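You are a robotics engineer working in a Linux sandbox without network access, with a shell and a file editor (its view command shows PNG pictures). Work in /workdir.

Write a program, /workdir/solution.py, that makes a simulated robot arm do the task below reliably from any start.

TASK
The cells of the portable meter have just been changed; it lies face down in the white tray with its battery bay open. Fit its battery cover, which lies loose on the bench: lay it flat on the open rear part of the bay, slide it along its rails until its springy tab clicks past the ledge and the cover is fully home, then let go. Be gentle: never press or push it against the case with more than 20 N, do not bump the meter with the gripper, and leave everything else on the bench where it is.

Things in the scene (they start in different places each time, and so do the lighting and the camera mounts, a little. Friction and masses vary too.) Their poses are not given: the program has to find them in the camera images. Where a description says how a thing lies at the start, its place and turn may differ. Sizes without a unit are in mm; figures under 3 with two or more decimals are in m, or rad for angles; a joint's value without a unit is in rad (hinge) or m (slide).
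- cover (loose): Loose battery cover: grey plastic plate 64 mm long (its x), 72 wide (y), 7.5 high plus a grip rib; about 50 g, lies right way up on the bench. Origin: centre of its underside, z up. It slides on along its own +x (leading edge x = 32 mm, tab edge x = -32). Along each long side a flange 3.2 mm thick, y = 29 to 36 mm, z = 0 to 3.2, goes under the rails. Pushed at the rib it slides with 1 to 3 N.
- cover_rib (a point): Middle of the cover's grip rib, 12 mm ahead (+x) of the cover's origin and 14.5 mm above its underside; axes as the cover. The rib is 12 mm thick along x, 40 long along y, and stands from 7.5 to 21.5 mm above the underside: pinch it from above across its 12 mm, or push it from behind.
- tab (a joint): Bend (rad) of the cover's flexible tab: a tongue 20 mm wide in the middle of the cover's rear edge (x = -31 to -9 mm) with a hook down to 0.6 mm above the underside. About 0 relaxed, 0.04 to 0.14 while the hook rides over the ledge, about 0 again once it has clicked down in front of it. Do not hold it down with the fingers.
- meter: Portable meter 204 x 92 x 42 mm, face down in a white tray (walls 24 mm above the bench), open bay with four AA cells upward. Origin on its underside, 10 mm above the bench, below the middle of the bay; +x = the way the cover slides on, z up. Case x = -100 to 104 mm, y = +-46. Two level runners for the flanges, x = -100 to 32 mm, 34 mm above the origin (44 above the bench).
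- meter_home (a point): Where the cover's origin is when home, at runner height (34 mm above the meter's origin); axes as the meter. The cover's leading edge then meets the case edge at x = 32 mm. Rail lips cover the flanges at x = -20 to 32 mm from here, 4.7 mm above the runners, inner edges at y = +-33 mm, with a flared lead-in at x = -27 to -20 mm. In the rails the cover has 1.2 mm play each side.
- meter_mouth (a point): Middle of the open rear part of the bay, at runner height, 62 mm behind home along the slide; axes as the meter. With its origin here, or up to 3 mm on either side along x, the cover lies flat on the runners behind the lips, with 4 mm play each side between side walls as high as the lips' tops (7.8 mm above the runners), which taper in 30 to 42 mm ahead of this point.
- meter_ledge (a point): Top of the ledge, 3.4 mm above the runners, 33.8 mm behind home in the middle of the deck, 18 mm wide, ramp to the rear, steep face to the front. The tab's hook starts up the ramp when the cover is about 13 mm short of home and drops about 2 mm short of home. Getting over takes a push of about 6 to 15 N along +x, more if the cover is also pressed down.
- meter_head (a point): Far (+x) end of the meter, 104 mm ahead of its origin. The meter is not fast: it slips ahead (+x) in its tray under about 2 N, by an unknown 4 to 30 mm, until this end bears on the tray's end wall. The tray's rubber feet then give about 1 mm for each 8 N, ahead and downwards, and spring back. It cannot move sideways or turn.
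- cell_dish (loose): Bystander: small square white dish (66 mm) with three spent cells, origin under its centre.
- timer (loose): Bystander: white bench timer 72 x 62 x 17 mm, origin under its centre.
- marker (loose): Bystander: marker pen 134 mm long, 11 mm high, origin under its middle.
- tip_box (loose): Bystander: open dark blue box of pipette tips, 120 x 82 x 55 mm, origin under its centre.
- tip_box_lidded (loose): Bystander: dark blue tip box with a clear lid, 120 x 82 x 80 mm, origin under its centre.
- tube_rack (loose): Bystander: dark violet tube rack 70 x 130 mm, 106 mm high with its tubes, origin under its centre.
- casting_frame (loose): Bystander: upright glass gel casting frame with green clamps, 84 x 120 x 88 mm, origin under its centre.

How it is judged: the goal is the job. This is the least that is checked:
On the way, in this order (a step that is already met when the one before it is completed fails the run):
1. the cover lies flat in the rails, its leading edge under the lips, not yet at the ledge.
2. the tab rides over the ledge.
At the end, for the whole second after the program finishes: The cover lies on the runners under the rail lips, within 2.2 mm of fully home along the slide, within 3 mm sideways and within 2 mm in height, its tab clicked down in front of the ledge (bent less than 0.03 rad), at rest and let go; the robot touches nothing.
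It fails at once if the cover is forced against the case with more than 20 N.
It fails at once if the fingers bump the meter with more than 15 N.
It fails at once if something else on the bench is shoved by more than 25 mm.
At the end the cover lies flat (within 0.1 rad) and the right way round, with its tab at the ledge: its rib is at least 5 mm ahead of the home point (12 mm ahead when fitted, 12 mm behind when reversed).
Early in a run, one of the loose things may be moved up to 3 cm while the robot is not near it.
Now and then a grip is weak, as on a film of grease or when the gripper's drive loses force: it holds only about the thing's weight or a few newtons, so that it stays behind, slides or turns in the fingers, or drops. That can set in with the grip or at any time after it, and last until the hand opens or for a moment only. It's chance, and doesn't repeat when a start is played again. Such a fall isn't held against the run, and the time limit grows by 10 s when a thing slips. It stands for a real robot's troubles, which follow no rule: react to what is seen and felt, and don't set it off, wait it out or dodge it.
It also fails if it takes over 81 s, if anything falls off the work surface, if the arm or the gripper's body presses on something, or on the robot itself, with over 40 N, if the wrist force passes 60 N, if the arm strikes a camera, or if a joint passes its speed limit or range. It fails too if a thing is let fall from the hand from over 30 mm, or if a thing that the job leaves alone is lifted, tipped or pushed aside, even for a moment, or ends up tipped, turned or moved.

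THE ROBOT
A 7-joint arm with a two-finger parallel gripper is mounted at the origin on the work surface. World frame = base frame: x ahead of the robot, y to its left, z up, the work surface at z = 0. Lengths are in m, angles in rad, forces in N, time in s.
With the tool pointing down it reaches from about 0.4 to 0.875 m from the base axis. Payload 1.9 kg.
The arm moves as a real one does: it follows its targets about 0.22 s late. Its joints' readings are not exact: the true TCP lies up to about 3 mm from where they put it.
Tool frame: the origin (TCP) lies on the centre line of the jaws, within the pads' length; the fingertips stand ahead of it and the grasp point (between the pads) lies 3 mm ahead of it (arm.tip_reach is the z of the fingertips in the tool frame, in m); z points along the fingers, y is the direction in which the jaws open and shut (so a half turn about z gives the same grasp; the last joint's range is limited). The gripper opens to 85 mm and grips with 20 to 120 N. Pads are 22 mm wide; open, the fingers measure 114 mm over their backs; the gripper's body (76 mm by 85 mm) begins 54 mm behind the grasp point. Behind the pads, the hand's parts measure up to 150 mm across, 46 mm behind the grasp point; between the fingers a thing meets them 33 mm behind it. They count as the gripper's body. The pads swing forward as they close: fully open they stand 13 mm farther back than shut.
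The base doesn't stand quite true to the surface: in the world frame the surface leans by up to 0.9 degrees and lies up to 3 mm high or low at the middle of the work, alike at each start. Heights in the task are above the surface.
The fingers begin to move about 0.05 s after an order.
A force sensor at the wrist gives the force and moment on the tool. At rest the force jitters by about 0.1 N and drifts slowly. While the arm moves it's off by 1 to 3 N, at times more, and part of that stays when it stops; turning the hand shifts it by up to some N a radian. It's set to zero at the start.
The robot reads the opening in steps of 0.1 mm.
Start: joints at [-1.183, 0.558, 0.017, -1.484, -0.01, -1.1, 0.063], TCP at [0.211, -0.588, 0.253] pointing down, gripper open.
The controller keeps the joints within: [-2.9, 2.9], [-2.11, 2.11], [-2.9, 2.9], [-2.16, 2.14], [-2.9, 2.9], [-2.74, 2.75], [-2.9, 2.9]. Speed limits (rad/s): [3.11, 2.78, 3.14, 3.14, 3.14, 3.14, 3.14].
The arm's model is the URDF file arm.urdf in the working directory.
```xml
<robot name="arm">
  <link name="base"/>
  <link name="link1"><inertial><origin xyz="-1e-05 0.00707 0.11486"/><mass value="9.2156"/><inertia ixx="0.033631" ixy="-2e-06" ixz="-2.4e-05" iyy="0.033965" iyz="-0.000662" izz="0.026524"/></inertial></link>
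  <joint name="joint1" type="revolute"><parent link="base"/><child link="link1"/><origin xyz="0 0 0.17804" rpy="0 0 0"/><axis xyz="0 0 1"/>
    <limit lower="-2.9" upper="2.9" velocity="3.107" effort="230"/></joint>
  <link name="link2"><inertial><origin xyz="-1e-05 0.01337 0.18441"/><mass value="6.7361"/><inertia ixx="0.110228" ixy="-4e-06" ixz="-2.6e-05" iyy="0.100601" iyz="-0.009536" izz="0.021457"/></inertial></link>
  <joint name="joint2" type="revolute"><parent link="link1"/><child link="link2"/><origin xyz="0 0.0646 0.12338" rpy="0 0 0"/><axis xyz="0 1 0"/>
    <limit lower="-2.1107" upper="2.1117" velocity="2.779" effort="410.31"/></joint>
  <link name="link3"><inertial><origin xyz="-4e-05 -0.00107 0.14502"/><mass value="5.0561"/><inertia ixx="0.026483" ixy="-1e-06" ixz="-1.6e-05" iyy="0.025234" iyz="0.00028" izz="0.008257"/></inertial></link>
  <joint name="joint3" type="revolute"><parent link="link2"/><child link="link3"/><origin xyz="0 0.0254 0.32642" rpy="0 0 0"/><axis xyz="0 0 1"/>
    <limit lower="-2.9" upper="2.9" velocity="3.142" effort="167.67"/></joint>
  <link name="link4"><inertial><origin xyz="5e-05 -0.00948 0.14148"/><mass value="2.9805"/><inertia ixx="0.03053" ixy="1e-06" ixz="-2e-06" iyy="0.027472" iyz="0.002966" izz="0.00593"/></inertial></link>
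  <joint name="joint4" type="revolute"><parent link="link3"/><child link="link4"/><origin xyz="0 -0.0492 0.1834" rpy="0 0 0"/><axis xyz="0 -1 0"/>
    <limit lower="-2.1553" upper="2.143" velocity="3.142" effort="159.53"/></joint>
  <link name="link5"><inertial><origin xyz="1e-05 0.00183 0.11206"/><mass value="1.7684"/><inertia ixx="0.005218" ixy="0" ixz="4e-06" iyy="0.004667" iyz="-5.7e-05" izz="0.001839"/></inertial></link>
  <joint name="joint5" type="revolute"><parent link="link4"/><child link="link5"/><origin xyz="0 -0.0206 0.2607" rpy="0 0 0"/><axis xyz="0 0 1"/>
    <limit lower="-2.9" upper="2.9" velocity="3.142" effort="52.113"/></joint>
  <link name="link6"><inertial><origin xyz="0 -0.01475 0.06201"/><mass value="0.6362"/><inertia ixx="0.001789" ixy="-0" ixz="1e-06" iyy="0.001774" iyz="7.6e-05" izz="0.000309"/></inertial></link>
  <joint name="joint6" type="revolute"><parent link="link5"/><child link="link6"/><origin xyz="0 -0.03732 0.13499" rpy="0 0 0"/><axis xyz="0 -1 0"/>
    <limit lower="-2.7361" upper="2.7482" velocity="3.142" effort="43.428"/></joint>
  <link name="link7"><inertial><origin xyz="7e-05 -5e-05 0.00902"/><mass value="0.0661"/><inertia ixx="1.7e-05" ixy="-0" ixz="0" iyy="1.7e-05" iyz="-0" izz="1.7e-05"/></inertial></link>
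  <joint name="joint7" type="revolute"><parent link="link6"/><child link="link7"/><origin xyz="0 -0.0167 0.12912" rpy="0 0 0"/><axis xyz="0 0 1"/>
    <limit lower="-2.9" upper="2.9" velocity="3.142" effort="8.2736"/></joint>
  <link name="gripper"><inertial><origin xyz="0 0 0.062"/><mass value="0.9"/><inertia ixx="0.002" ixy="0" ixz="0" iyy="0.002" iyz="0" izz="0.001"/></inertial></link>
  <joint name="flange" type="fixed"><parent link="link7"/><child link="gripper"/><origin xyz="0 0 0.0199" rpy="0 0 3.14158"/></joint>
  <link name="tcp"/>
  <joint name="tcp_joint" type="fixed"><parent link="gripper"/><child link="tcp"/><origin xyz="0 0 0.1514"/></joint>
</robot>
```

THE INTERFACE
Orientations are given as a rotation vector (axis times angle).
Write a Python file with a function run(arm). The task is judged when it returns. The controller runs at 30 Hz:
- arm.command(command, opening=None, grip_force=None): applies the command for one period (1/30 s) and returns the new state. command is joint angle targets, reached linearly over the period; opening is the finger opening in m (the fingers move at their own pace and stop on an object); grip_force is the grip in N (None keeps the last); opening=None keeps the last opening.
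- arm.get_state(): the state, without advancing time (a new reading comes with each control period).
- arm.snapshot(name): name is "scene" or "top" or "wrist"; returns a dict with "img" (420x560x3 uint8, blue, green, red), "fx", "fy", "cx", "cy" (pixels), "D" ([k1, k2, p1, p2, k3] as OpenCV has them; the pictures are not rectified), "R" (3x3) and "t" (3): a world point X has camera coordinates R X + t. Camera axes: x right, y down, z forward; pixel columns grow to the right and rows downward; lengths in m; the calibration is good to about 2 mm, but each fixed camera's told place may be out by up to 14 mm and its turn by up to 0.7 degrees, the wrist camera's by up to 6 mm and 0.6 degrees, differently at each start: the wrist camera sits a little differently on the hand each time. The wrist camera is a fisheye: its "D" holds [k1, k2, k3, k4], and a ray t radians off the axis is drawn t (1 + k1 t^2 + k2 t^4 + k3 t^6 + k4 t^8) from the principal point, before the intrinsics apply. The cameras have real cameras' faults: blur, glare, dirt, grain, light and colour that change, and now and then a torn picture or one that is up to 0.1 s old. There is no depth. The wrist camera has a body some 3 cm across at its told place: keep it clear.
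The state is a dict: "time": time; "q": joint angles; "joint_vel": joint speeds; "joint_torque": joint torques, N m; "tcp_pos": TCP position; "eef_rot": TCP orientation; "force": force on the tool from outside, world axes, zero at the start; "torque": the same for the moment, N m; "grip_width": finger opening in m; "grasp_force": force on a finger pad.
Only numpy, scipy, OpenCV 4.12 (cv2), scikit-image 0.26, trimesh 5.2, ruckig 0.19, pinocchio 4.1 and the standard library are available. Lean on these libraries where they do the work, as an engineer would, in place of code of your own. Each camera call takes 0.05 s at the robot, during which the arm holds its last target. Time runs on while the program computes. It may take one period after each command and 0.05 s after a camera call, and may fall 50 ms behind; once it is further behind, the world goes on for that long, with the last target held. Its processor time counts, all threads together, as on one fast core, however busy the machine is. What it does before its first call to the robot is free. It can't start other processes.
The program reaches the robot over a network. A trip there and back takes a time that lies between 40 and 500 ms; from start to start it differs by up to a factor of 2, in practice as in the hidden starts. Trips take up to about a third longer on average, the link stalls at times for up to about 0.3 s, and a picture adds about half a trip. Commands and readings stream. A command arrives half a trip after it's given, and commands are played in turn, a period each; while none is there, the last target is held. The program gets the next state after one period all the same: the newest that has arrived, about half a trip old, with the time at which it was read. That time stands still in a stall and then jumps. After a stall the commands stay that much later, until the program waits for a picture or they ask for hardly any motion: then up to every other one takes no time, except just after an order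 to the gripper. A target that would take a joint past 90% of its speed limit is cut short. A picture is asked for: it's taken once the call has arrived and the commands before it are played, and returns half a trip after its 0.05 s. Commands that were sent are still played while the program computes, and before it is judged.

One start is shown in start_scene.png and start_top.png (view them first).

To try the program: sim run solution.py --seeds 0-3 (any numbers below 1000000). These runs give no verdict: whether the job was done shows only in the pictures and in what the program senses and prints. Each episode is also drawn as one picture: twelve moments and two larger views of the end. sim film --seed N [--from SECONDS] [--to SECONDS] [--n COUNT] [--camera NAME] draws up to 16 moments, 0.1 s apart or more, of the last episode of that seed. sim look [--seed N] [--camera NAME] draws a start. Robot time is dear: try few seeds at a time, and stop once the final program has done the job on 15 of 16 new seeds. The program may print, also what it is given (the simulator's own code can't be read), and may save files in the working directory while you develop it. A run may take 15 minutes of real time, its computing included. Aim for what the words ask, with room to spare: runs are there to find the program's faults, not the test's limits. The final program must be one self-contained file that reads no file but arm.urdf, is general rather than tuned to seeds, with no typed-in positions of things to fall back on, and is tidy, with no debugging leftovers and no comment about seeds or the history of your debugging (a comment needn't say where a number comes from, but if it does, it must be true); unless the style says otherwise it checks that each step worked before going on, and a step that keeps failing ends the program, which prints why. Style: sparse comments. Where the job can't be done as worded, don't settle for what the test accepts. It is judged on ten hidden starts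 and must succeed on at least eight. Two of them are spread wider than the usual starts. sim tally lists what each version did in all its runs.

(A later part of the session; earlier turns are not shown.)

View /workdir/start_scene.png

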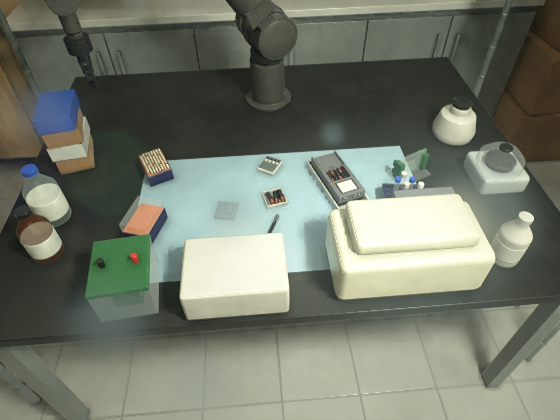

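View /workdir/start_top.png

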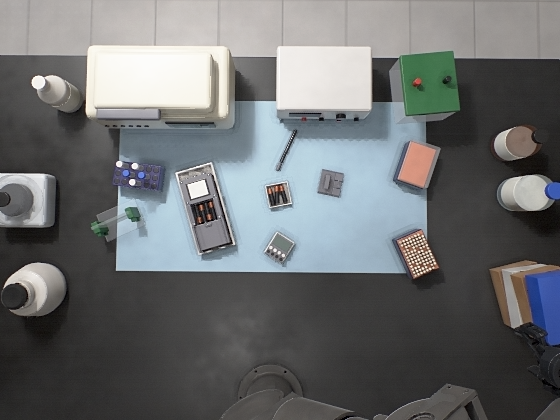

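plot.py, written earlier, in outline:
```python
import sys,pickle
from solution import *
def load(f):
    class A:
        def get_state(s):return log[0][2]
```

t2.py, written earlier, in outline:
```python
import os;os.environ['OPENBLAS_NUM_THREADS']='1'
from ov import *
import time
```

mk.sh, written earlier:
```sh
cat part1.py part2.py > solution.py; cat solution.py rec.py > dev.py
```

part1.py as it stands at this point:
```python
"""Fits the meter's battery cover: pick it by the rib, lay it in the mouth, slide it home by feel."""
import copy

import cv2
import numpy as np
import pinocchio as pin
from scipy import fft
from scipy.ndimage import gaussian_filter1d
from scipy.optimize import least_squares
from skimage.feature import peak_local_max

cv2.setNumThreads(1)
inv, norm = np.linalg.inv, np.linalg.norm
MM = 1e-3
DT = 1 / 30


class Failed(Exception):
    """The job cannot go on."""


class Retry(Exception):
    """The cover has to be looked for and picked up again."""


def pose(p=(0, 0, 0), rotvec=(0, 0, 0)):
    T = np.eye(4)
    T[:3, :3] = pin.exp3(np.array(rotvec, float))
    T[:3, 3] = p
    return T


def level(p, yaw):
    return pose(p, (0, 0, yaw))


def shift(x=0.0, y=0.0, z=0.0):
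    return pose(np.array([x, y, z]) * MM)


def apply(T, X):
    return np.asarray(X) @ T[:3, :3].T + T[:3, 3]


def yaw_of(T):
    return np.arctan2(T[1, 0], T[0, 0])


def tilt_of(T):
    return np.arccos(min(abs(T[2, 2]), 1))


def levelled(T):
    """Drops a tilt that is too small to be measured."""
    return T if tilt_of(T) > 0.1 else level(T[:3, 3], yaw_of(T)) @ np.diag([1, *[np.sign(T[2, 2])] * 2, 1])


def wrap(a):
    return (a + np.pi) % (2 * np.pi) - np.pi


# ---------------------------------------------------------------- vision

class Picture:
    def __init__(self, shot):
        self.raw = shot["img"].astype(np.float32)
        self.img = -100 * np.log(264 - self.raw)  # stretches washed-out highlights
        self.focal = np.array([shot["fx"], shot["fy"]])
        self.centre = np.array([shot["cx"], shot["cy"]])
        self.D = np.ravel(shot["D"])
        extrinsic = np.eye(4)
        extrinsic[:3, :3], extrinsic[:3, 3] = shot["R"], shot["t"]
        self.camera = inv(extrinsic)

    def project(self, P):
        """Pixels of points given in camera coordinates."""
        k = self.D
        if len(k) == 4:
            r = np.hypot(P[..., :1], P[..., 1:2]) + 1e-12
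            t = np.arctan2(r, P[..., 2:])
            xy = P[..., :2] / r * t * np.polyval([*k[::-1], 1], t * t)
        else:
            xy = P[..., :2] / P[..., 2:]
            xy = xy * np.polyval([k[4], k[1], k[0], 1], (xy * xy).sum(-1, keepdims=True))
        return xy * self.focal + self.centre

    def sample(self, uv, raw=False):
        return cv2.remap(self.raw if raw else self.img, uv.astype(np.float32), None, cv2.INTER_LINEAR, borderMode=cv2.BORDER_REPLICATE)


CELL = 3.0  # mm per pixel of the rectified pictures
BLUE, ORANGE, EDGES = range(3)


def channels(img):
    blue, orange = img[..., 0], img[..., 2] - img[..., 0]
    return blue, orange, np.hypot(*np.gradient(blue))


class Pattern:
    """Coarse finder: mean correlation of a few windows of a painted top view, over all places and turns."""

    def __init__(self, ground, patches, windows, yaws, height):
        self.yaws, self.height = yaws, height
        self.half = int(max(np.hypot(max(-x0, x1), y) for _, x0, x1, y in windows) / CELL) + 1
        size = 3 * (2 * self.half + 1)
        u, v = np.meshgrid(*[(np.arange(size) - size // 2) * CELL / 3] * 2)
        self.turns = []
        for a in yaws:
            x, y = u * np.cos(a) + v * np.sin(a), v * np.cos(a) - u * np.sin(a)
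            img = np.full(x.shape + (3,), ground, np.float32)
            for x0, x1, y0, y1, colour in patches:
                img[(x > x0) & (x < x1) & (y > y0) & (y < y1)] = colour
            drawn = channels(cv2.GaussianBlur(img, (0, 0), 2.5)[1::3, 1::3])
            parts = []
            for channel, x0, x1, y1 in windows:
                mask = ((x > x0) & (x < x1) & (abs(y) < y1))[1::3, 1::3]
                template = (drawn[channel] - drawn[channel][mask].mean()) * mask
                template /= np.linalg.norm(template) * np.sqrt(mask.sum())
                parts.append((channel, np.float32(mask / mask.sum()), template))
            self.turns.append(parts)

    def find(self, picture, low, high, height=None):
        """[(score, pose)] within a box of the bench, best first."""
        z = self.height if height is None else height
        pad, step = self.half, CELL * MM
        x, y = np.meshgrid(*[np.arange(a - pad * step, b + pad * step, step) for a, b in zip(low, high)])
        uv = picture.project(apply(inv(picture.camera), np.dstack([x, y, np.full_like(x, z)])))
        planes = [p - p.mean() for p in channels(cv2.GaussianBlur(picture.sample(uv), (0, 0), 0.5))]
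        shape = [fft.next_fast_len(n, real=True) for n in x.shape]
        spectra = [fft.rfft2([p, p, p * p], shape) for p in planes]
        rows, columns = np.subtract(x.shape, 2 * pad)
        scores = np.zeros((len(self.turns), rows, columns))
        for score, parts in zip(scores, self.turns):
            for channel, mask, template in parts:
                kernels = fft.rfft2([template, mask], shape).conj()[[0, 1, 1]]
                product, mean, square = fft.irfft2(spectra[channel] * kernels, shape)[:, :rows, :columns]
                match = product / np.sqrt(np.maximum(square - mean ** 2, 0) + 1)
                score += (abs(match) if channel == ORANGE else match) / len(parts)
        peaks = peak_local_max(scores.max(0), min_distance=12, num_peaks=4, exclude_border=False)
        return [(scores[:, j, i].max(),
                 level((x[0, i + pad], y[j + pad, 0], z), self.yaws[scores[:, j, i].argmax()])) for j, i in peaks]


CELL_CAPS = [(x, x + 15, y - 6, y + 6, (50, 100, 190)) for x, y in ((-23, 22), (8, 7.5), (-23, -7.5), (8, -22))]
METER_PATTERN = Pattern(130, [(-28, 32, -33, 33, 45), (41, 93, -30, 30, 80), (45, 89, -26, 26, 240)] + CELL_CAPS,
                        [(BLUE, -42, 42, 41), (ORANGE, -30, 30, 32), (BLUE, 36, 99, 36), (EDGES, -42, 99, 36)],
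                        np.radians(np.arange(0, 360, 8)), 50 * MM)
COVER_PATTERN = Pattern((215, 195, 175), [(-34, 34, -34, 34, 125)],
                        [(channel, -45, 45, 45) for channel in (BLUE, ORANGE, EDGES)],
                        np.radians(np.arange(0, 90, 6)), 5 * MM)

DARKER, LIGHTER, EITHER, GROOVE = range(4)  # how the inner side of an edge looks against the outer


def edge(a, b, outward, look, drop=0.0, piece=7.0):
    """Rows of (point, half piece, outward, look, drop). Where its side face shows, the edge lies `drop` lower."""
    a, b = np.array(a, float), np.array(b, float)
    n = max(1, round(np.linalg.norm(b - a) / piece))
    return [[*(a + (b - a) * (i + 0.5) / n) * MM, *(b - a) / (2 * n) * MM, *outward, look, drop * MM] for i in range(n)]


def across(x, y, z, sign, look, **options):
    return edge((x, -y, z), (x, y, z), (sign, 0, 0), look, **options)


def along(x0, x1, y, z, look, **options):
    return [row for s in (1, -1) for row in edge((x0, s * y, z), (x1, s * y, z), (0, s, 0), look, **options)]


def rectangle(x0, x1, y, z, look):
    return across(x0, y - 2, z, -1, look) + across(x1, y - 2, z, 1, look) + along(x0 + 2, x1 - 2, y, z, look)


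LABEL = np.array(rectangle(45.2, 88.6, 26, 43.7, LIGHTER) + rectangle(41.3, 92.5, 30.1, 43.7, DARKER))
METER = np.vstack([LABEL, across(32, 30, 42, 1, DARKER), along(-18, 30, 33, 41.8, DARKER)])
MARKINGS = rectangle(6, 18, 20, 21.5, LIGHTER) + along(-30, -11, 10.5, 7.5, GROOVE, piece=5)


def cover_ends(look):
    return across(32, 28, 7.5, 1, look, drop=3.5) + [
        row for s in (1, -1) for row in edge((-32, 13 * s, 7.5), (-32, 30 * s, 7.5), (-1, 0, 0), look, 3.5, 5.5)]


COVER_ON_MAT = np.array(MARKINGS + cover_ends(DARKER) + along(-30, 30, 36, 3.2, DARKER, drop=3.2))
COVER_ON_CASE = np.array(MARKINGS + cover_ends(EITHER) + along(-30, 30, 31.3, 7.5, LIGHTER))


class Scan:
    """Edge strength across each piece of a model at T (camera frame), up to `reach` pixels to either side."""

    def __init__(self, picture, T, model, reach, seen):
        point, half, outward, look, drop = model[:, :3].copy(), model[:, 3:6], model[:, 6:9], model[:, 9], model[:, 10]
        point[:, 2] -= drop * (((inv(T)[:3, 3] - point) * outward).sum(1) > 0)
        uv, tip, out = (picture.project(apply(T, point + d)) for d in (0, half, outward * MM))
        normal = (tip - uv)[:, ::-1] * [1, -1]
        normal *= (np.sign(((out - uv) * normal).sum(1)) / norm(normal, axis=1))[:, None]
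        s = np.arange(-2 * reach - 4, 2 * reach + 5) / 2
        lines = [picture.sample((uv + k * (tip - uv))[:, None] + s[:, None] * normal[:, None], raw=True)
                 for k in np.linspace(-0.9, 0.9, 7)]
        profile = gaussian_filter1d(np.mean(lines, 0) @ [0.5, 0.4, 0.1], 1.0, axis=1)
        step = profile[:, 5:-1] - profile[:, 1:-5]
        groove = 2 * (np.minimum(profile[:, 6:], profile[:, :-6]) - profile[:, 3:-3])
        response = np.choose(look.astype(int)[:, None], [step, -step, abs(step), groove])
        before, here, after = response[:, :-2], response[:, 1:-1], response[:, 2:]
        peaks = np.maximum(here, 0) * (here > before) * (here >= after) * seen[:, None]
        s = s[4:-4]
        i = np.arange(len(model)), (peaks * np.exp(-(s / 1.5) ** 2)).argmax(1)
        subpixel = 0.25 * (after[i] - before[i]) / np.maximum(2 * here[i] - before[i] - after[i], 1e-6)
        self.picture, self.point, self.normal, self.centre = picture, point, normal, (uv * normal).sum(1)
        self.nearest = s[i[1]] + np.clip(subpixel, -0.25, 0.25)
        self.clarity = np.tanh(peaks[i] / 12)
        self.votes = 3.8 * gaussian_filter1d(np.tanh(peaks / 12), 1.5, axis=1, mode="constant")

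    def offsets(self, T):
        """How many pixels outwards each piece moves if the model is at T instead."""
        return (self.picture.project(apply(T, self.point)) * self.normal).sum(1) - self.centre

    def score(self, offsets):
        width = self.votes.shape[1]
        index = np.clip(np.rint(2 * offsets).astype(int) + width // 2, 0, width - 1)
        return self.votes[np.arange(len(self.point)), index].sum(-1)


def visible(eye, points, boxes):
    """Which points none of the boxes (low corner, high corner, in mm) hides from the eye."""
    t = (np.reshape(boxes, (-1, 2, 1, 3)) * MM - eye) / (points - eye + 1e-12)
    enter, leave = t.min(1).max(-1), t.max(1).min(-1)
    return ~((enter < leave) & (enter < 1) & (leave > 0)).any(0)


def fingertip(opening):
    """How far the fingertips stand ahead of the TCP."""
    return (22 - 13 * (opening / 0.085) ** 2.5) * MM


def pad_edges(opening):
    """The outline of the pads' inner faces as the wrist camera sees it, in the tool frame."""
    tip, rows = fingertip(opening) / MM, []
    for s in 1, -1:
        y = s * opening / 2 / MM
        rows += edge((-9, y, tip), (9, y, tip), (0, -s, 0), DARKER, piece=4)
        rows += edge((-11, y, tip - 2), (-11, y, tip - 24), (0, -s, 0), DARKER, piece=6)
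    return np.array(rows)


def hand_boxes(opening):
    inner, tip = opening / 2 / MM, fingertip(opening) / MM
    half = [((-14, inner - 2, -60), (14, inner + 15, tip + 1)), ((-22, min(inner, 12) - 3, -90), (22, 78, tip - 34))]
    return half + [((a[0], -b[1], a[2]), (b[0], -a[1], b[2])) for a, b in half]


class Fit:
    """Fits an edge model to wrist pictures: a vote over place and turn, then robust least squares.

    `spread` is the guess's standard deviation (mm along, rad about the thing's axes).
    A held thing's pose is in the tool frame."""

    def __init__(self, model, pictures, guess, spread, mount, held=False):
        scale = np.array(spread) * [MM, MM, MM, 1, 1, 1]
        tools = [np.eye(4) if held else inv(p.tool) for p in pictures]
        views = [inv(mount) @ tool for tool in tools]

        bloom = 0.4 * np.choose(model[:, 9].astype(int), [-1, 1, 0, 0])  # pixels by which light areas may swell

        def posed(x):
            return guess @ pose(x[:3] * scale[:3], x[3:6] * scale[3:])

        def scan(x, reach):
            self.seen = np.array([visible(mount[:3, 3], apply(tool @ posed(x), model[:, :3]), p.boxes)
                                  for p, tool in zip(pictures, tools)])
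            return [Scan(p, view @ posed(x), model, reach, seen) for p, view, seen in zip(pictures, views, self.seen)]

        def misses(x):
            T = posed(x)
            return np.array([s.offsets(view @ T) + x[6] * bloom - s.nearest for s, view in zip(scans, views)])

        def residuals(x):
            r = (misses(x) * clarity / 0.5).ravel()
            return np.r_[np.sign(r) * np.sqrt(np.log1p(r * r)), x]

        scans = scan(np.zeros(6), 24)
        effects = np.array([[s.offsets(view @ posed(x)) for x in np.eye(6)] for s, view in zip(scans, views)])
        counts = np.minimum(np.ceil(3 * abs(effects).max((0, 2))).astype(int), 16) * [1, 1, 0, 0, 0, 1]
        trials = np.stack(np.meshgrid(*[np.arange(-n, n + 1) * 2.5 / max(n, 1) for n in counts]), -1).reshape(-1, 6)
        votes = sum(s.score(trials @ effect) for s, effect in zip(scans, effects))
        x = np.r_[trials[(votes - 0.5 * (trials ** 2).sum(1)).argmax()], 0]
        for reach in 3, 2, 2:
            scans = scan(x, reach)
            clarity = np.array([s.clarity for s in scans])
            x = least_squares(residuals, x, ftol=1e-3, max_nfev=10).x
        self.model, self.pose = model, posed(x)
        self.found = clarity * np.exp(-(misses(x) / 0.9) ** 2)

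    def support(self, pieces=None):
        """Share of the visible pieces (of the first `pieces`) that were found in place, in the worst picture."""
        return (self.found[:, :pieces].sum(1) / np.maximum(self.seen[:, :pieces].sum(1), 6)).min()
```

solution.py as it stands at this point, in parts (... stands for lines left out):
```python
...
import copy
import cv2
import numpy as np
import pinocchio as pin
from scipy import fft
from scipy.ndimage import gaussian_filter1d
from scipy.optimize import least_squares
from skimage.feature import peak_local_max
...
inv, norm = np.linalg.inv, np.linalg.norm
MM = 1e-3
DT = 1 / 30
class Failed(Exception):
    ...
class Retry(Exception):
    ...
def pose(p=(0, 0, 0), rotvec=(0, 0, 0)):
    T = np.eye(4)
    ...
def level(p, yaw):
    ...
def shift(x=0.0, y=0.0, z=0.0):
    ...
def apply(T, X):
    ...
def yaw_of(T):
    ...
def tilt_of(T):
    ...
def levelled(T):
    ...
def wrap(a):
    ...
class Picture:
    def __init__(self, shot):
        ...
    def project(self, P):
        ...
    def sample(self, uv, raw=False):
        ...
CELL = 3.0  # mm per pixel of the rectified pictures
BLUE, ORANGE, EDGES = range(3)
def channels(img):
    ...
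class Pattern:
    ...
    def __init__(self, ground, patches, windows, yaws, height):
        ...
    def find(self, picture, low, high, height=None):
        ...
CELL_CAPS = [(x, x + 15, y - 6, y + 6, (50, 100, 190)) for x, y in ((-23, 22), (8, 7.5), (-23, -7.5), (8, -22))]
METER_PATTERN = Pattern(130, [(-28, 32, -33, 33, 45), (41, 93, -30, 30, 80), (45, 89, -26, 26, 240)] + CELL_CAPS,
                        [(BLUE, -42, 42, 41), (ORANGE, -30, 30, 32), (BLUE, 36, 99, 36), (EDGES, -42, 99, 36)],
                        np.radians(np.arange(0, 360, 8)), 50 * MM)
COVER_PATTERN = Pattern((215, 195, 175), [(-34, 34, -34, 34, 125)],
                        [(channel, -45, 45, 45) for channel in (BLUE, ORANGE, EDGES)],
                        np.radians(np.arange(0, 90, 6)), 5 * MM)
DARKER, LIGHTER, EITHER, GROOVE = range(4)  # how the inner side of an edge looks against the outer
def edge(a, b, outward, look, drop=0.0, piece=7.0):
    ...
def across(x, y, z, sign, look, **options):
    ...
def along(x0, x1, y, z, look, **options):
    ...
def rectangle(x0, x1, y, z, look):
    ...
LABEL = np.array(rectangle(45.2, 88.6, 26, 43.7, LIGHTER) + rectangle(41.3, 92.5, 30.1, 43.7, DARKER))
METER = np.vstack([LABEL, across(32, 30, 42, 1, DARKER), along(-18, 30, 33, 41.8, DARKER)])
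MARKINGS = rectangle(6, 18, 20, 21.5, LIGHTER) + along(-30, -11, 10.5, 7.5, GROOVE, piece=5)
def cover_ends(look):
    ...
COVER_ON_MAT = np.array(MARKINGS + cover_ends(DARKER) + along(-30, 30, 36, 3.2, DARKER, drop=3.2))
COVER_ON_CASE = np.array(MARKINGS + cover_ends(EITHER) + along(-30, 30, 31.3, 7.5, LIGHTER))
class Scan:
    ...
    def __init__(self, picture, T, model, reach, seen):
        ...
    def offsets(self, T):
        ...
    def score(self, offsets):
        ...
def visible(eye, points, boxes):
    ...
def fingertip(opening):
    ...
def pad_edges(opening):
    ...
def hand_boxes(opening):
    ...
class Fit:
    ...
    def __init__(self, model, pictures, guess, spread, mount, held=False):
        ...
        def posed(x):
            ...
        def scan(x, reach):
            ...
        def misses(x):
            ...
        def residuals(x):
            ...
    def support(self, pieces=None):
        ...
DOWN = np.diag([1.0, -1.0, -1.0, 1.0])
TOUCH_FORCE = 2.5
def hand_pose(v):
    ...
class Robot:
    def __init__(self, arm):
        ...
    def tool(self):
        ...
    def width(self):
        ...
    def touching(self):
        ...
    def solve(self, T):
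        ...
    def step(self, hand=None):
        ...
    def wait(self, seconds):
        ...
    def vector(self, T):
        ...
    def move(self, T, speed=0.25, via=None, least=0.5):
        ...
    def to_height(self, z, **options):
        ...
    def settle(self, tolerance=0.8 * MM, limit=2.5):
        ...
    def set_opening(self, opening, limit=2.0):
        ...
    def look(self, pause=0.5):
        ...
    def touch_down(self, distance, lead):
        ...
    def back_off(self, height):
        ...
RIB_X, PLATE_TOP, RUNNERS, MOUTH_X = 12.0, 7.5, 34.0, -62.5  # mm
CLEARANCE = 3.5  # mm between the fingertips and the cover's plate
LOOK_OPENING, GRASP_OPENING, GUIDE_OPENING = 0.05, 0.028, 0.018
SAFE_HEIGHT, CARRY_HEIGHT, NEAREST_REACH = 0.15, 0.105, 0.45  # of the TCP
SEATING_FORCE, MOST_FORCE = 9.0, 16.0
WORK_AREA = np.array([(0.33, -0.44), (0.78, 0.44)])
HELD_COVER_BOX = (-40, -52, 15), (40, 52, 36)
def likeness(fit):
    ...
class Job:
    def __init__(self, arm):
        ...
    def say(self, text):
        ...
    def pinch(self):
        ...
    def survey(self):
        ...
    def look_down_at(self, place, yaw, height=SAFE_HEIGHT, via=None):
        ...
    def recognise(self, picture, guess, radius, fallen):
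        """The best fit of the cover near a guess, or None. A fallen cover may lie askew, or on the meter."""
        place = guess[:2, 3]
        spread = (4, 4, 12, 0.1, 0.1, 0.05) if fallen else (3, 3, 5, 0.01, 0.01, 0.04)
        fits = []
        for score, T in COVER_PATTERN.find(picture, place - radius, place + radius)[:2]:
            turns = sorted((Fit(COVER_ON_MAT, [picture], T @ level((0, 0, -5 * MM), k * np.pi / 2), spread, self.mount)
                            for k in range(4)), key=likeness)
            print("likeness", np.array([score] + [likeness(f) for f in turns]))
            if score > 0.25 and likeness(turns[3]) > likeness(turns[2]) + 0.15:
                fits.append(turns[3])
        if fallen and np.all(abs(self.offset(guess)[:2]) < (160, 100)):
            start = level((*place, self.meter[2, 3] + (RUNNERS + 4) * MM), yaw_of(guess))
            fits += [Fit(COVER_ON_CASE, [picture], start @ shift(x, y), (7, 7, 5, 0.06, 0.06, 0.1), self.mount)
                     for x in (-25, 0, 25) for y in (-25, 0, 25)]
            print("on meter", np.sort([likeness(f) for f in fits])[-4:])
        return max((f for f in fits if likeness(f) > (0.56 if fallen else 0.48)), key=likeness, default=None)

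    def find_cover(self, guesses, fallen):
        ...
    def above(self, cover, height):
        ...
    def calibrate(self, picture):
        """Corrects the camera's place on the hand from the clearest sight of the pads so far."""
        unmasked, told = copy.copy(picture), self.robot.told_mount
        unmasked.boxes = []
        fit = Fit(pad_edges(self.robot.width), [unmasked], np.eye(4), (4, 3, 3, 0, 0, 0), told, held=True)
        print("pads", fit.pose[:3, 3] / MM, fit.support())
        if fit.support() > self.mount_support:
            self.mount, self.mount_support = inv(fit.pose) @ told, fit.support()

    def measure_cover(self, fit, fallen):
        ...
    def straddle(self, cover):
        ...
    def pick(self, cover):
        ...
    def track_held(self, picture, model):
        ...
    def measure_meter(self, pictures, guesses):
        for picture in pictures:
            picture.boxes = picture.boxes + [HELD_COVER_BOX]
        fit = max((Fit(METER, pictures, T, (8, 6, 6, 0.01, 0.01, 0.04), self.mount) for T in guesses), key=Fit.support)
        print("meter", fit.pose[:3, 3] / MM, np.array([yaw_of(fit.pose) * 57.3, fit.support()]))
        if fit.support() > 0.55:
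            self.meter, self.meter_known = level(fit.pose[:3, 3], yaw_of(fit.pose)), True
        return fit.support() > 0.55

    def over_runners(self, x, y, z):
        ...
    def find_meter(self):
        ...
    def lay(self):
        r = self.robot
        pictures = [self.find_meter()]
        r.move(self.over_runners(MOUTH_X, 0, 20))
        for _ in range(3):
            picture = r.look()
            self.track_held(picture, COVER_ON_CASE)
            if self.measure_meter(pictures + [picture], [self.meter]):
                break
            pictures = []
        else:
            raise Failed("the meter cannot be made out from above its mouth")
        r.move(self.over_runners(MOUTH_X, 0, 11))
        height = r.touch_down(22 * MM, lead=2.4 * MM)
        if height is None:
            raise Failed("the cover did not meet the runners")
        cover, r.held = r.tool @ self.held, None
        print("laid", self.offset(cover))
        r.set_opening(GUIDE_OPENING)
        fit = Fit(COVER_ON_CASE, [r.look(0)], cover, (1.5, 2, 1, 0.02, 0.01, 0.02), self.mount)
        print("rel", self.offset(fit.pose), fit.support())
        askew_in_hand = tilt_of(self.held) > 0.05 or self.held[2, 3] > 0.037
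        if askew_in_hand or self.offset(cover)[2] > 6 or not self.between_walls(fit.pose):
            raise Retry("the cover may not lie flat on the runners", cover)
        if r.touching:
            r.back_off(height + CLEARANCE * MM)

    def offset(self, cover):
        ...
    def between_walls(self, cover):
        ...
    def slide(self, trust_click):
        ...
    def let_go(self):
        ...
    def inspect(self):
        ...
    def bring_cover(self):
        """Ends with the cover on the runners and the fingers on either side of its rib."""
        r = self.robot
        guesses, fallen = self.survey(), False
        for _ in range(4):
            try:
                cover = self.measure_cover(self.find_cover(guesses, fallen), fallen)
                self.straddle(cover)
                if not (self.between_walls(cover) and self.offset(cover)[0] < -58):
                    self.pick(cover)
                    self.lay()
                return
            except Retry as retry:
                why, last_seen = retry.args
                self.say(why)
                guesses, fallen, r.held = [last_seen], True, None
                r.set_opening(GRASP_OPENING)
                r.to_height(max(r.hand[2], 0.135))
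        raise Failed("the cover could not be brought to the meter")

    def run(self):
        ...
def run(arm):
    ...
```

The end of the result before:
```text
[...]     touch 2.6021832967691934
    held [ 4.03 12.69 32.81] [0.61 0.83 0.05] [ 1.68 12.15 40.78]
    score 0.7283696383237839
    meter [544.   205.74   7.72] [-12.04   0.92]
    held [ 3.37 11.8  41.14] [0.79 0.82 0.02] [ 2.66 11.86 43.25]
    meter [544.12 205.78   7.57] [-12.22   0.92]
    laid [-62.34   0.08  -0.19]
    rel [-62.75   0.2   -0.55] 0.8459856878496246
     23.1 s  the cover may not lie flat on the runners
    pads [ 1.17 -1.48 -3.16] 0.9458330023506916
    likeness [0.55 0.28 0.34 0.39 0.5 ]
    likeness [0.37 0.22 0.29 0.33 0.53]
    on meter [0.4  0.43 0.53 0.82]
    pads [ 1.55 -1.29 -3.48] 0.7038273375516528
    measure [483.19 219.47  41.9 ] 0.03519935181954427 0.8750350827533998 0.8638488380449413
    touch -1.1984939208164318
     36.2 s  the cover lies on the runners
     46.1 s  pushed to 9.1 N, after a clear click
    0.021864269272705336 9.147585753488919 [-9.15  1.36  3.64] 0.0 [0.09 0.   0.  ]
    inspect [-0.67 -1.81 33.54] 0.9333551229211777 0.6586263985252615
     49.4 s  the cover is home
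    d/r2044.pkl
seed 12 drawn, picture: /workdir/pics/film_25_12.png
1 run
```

```bash
cd /workdir; python plot.py d/r4326.pkl 13-19 19-34; python - <<'E'
from plot import *
pics,log,C,t,P,F,W=load('d/r4326.pkl')
i=(t>12)&(t<34);cv2.imwrite('m.png',np.vstack([graph(t[i],F[i].T,'xyz'),graph(t[i],[W[i]*1e3,P[i,2]*1e3],'wz'),graph(t[i],[P[i,0]*1e3],'x')]))
E
```

View /workdir/m.png

View /workdir/m2.png

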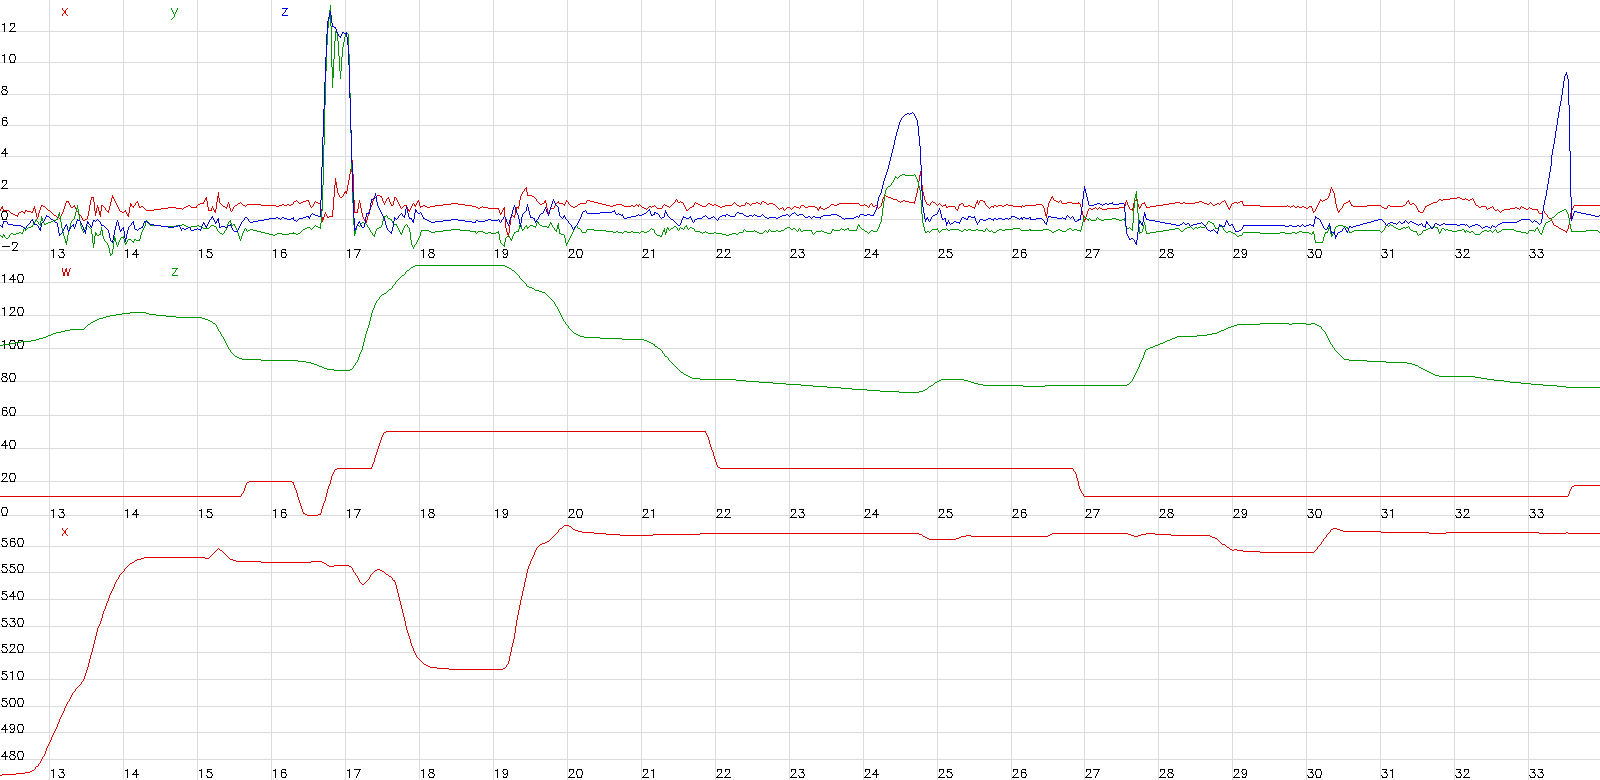

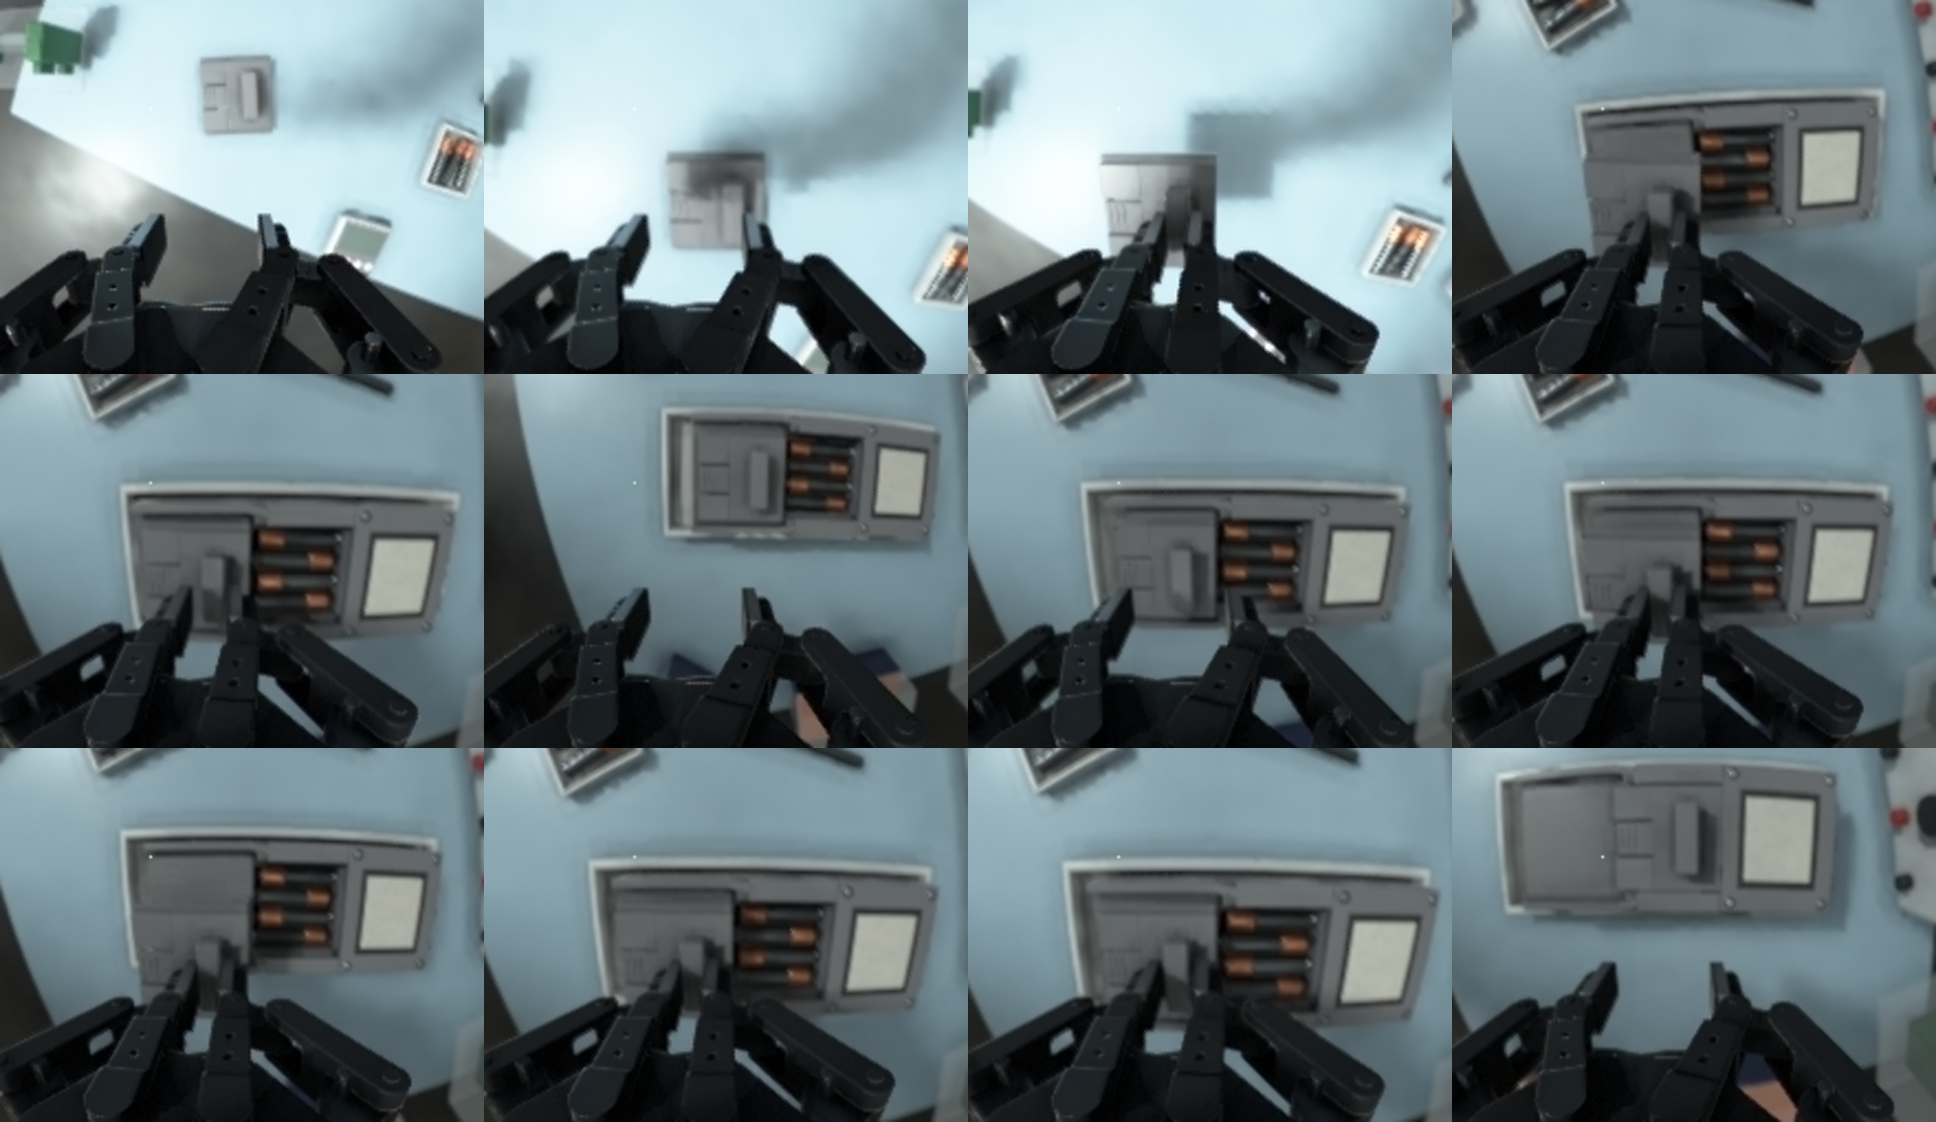

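```bash
cd /workdir; python - <<'E'
s=open('part2.py').read()
def rep(a,b):
    global s
    assert a in s,a
    s=s.replace(a,b)
rep('''        unmasked, told = copy.copy(picture), self.robot.told_mount
        unmasked.boxes = []
        fit = Fit(pad_edges(self.robot.width), [unmasked], np.eye(4), (4, 3, 3, 0, 0, 0), told, held=True)''','''        told = self.robot.told_mount
        fit = Fit(pad_edges(self.robot.width), [picture.masked([])], np.eye(4), (4, 3, 3, 0, 0, 0), told, held=True)''')
rep('''        for picture in pictures:
            picture.boxes = picture.boxes + [HELD_COVER_BOX]
''','''        if self.robot.held is not None:
            pictures = [p.masked(p.boxes + [HELD_COVER_BOX]) for p in pictures]
''')
rep('''        if fallen and np.all(abs(self.offset(guess)[:2]) < (160, 100)):
''','''        if fallen and np.all(abs(self.offset(guess)[:2]) < (160, 100)):
            self.measure_meter([picture], [self.meter])
''')
rep("r.move(self.over_runners(MOUTH_X, 0, 20))","r.move(self.over_runners(MOUTH_X, 0, 22))")
rep('''        r.move(self.over_runners(MOUTH_X, 0, 11))
        height = r.touch_down(22 * MM''','''        r.move(self.over_runners(MOUTH_X, 0, 19))
        height = r.touch_down(30 * MM''')
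rep('''                r.set_opening(GRASP_OPENING)
                r.to_height''','''                if r.width > 6 * MM:
                    r.set_opening(GRASP_OPENING)
                r.to_height''')
rep("[0] < -58)","[0] < -57)")
open('part2.py','w').write(s)
s=open('part1.py').read()
rep('''        self.camera = inv(extrinsic)
''','''        self.camera = inv(extrinsic)
        self.tool, self.boxes = None, []  # wrist pictures: the tool's pose, and what hides things (tool frame)

    def masked(self, boxes):
        other = copy.copy(self)
        other.boxes = boxes
        return other
''')
rep("y = s * opening / 2 / MM","y = s * (opening / 2 / MM + 0.25)")
open('part1.py','w').write(s)
E
sh mk.sh; cat > t4.py <<'E'
from t2 import *
import glob
for f in sorted(glob.glob('d/r*.pkl')):
    P,H=pics_of(f);pics,log,*_=load(f);pics=pics[-len(P):]
    ks=[k for k in range(2,len(P)) if .008<log[pics[k]['i']][2]['grip_width']<.013][1:3]
    for k in ks:
        p=P[k].masked(P[k].boxes+[HELD_COVER_BOX]);x=p.tool[:2,3];s,M=METER_PATTERN.find(p,x-.1,x+.1)[0];M=M@shift(z=-40)
        F=[Fit(METER,[p],M@shift(dx,dy),(8,6,6,.01,.01,.04),H) for dx,dy in((0,0),(-14,0),(14,0),(0,10),(0,-10))]
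        B=max(F,key=Fit.support)
        print(f,round(s,2),(inv(B.pose)@M)[:2,3]*1e3,np.array([norm((inv(B.pose)@g.pose)[:2,3])*1e3 for g in F]),np.array([g.support() for g in F]))
E
python t4.py
```

```text
d/r1063.pkl 0.69 [-2.27 -4.3 ] [0.17 0.32 0.   0.11 0.25] [0.94 0.94 0.94 0.94 0.94]
d/r1063.pkl 0.68 [ 1.81 -1.23] [0.66 0.   1.23 0.87 0.49] [0.91 0.92 0.91 0.91 0.91]
d/r1335.pkl 0.74 [-1.2  -2.49] [0.1  0.09 0.22 0.19 0.  ] [0.98 0.98 0.98 0.98 0.98]
d/r1335.pkl 0.68 [-2.2 -4. ] [0.51 1.03 0.   0.34 0.71] [0.95 0.95 0.95 0.95 0.95]
d/r2044.pkl 0.73 [ 0.82 -3.09] [0.18 0.36 0.   0.12 0.25] [0.92 0.92 0.92 0.92 0.92]
d/r2044.pkl 0.67 [ 5.64 -4.21] [0.21 0.77 0.42 0.   0.44] [0.93 0.93 0.92 0.93 0.92]
d/r2105.pkl 0.61 [ 3.62 -0.45] [0.18 0.   0.36 0.26 0.12] [0.98 0.98 0.98 0.98 0.98]
d/r2105.pkl 0.59 [5.82 1.62] [0.42 0.   0.96 0.66 0.25] [0.93 0.93 0.93 0.93 0.93]
d/r23.pkl 0.7 [0.39 1.34] [0.1  0.11 0.24 0.21 0.  ] [0.95 0.95 0.95 0.95 0.95]
d/r23.pkl 0.66 [ 1.95 -4.93] [0.35 0.91 0.39 0.   0.75] [0.91 0.91 0.91 0.92 0.91]
d/r2309.pkl 0.76 [1.07 1.71] [0.08 0.15 0.   0.14 0.06] [0.96 0.96 0.96 0.96 0.96]
d/r2309.pkl 0.69 [3.65 2.48] [0.18 0.49 0.17 0.38 0.  ] [0.97 0.97 0.97 0.97 0.97]
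d/r2625.pkl 0.54 [ 4.08 -1.73] [0.32 0.66 0.   0.26 0.39] [0.76 0.76 0.76 0.76 0.76]
d/r2625.pkl 0.51 [ 4.47 -1.08] [0.33 0.95 0.42 0.   0.72] [0.83 0.83 0.83 0.83 0.83]
d/r2792.pkl 0.66 [-1.19  2.46] [0.09 0.15 0.08 0.17 0.  ] [0.94 0.94 0.94 0.94 0.94]
d/r2792.pkl 0.72 [0.7  4.81] [0.49 0.84 0.22 0.88 0.  ] [0.86 0.86 0.86 0.86 0.86]
d/r3540.pkl 0.69 [1.52 1.97] [0.16 0.38 0.13 0.32 0.  ] [0.99 0.99 0.99 0.99 0.99]
d/r3540.pkl 0.61 [0.47 1.34] [0.3  0.61 0.   0.49 0.16] [0.97 0.97 0.97 0.97 0.97]
d/r360.pkl 0.69 [0.27 2.59] [0.07 0.   0.15 0.06 0.13] [0.98 0.98 0.98 0.98 0.98]
d/r360.pkl 0.68 [1.59 0.31] [0.31 0.6  0.   0.49 0.16] [0.96 0.96 0.96 0.96 0.96]
d/r4326.pkl 0.8 [-0.51  5.31] [0.13 0.26 0.   0.2  0.08] [0.96 0.96 0.96 0.96 0.96]
d/r4326.pkl 0.77 [-1.39  3.13] [0.2  0.43 0.16 0.4  0.  ] [0.96 0.96 0.96 0.96 0.96]
d/r4420.pkl 0.66 [ 1.62 -3.55] [0.32 0.96 0.51 0.   0.5 ] [0.88 0.88 0.88 0.88 0.88]
d/r4420.pkl 0.68 [ 2.22 -4.83] [0.32 0.89 0.4  0.   0.65] [0.88 0.88 0.88 0.88 0.88]
d/r478.pkl 0.66 [0.48 0.23] [0.12 0.24 0.   0.19 0.08] [0.93 0.93 0.93 0.93 0.93]
d/r478.pkl 0.63 [1.86 0.83] [0.32 0.   0.64 0.16 0.52] [0.93 0.93 0.93 0.93 0.93]
d/r5418.pkl 0.68 [ 2.32 -0.29] [0.16 0.31 0.61 0.32 0.  ] [0.96 0.96 0.96 0.96 0.96]
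d/r5418.pkl 0.68 [ 2.88 -6.43] [0.62 1.47 0.37 0.   1.45] [0.91 0.91 0.91 0.92 0.9 ]
d/r693.pkl 0.72 [-0.13  0.49] [0.02 0.12 0.16 0.09 0.  ] [0.91 0.91 0.92 0.91 0.92]
d/r693.pkl 0.58 [ 5.7  -5.59] [ 0.38  1.07  0.47  0.   22.72] [0.91 0.91 0.91 0.91 0.6 ]
```

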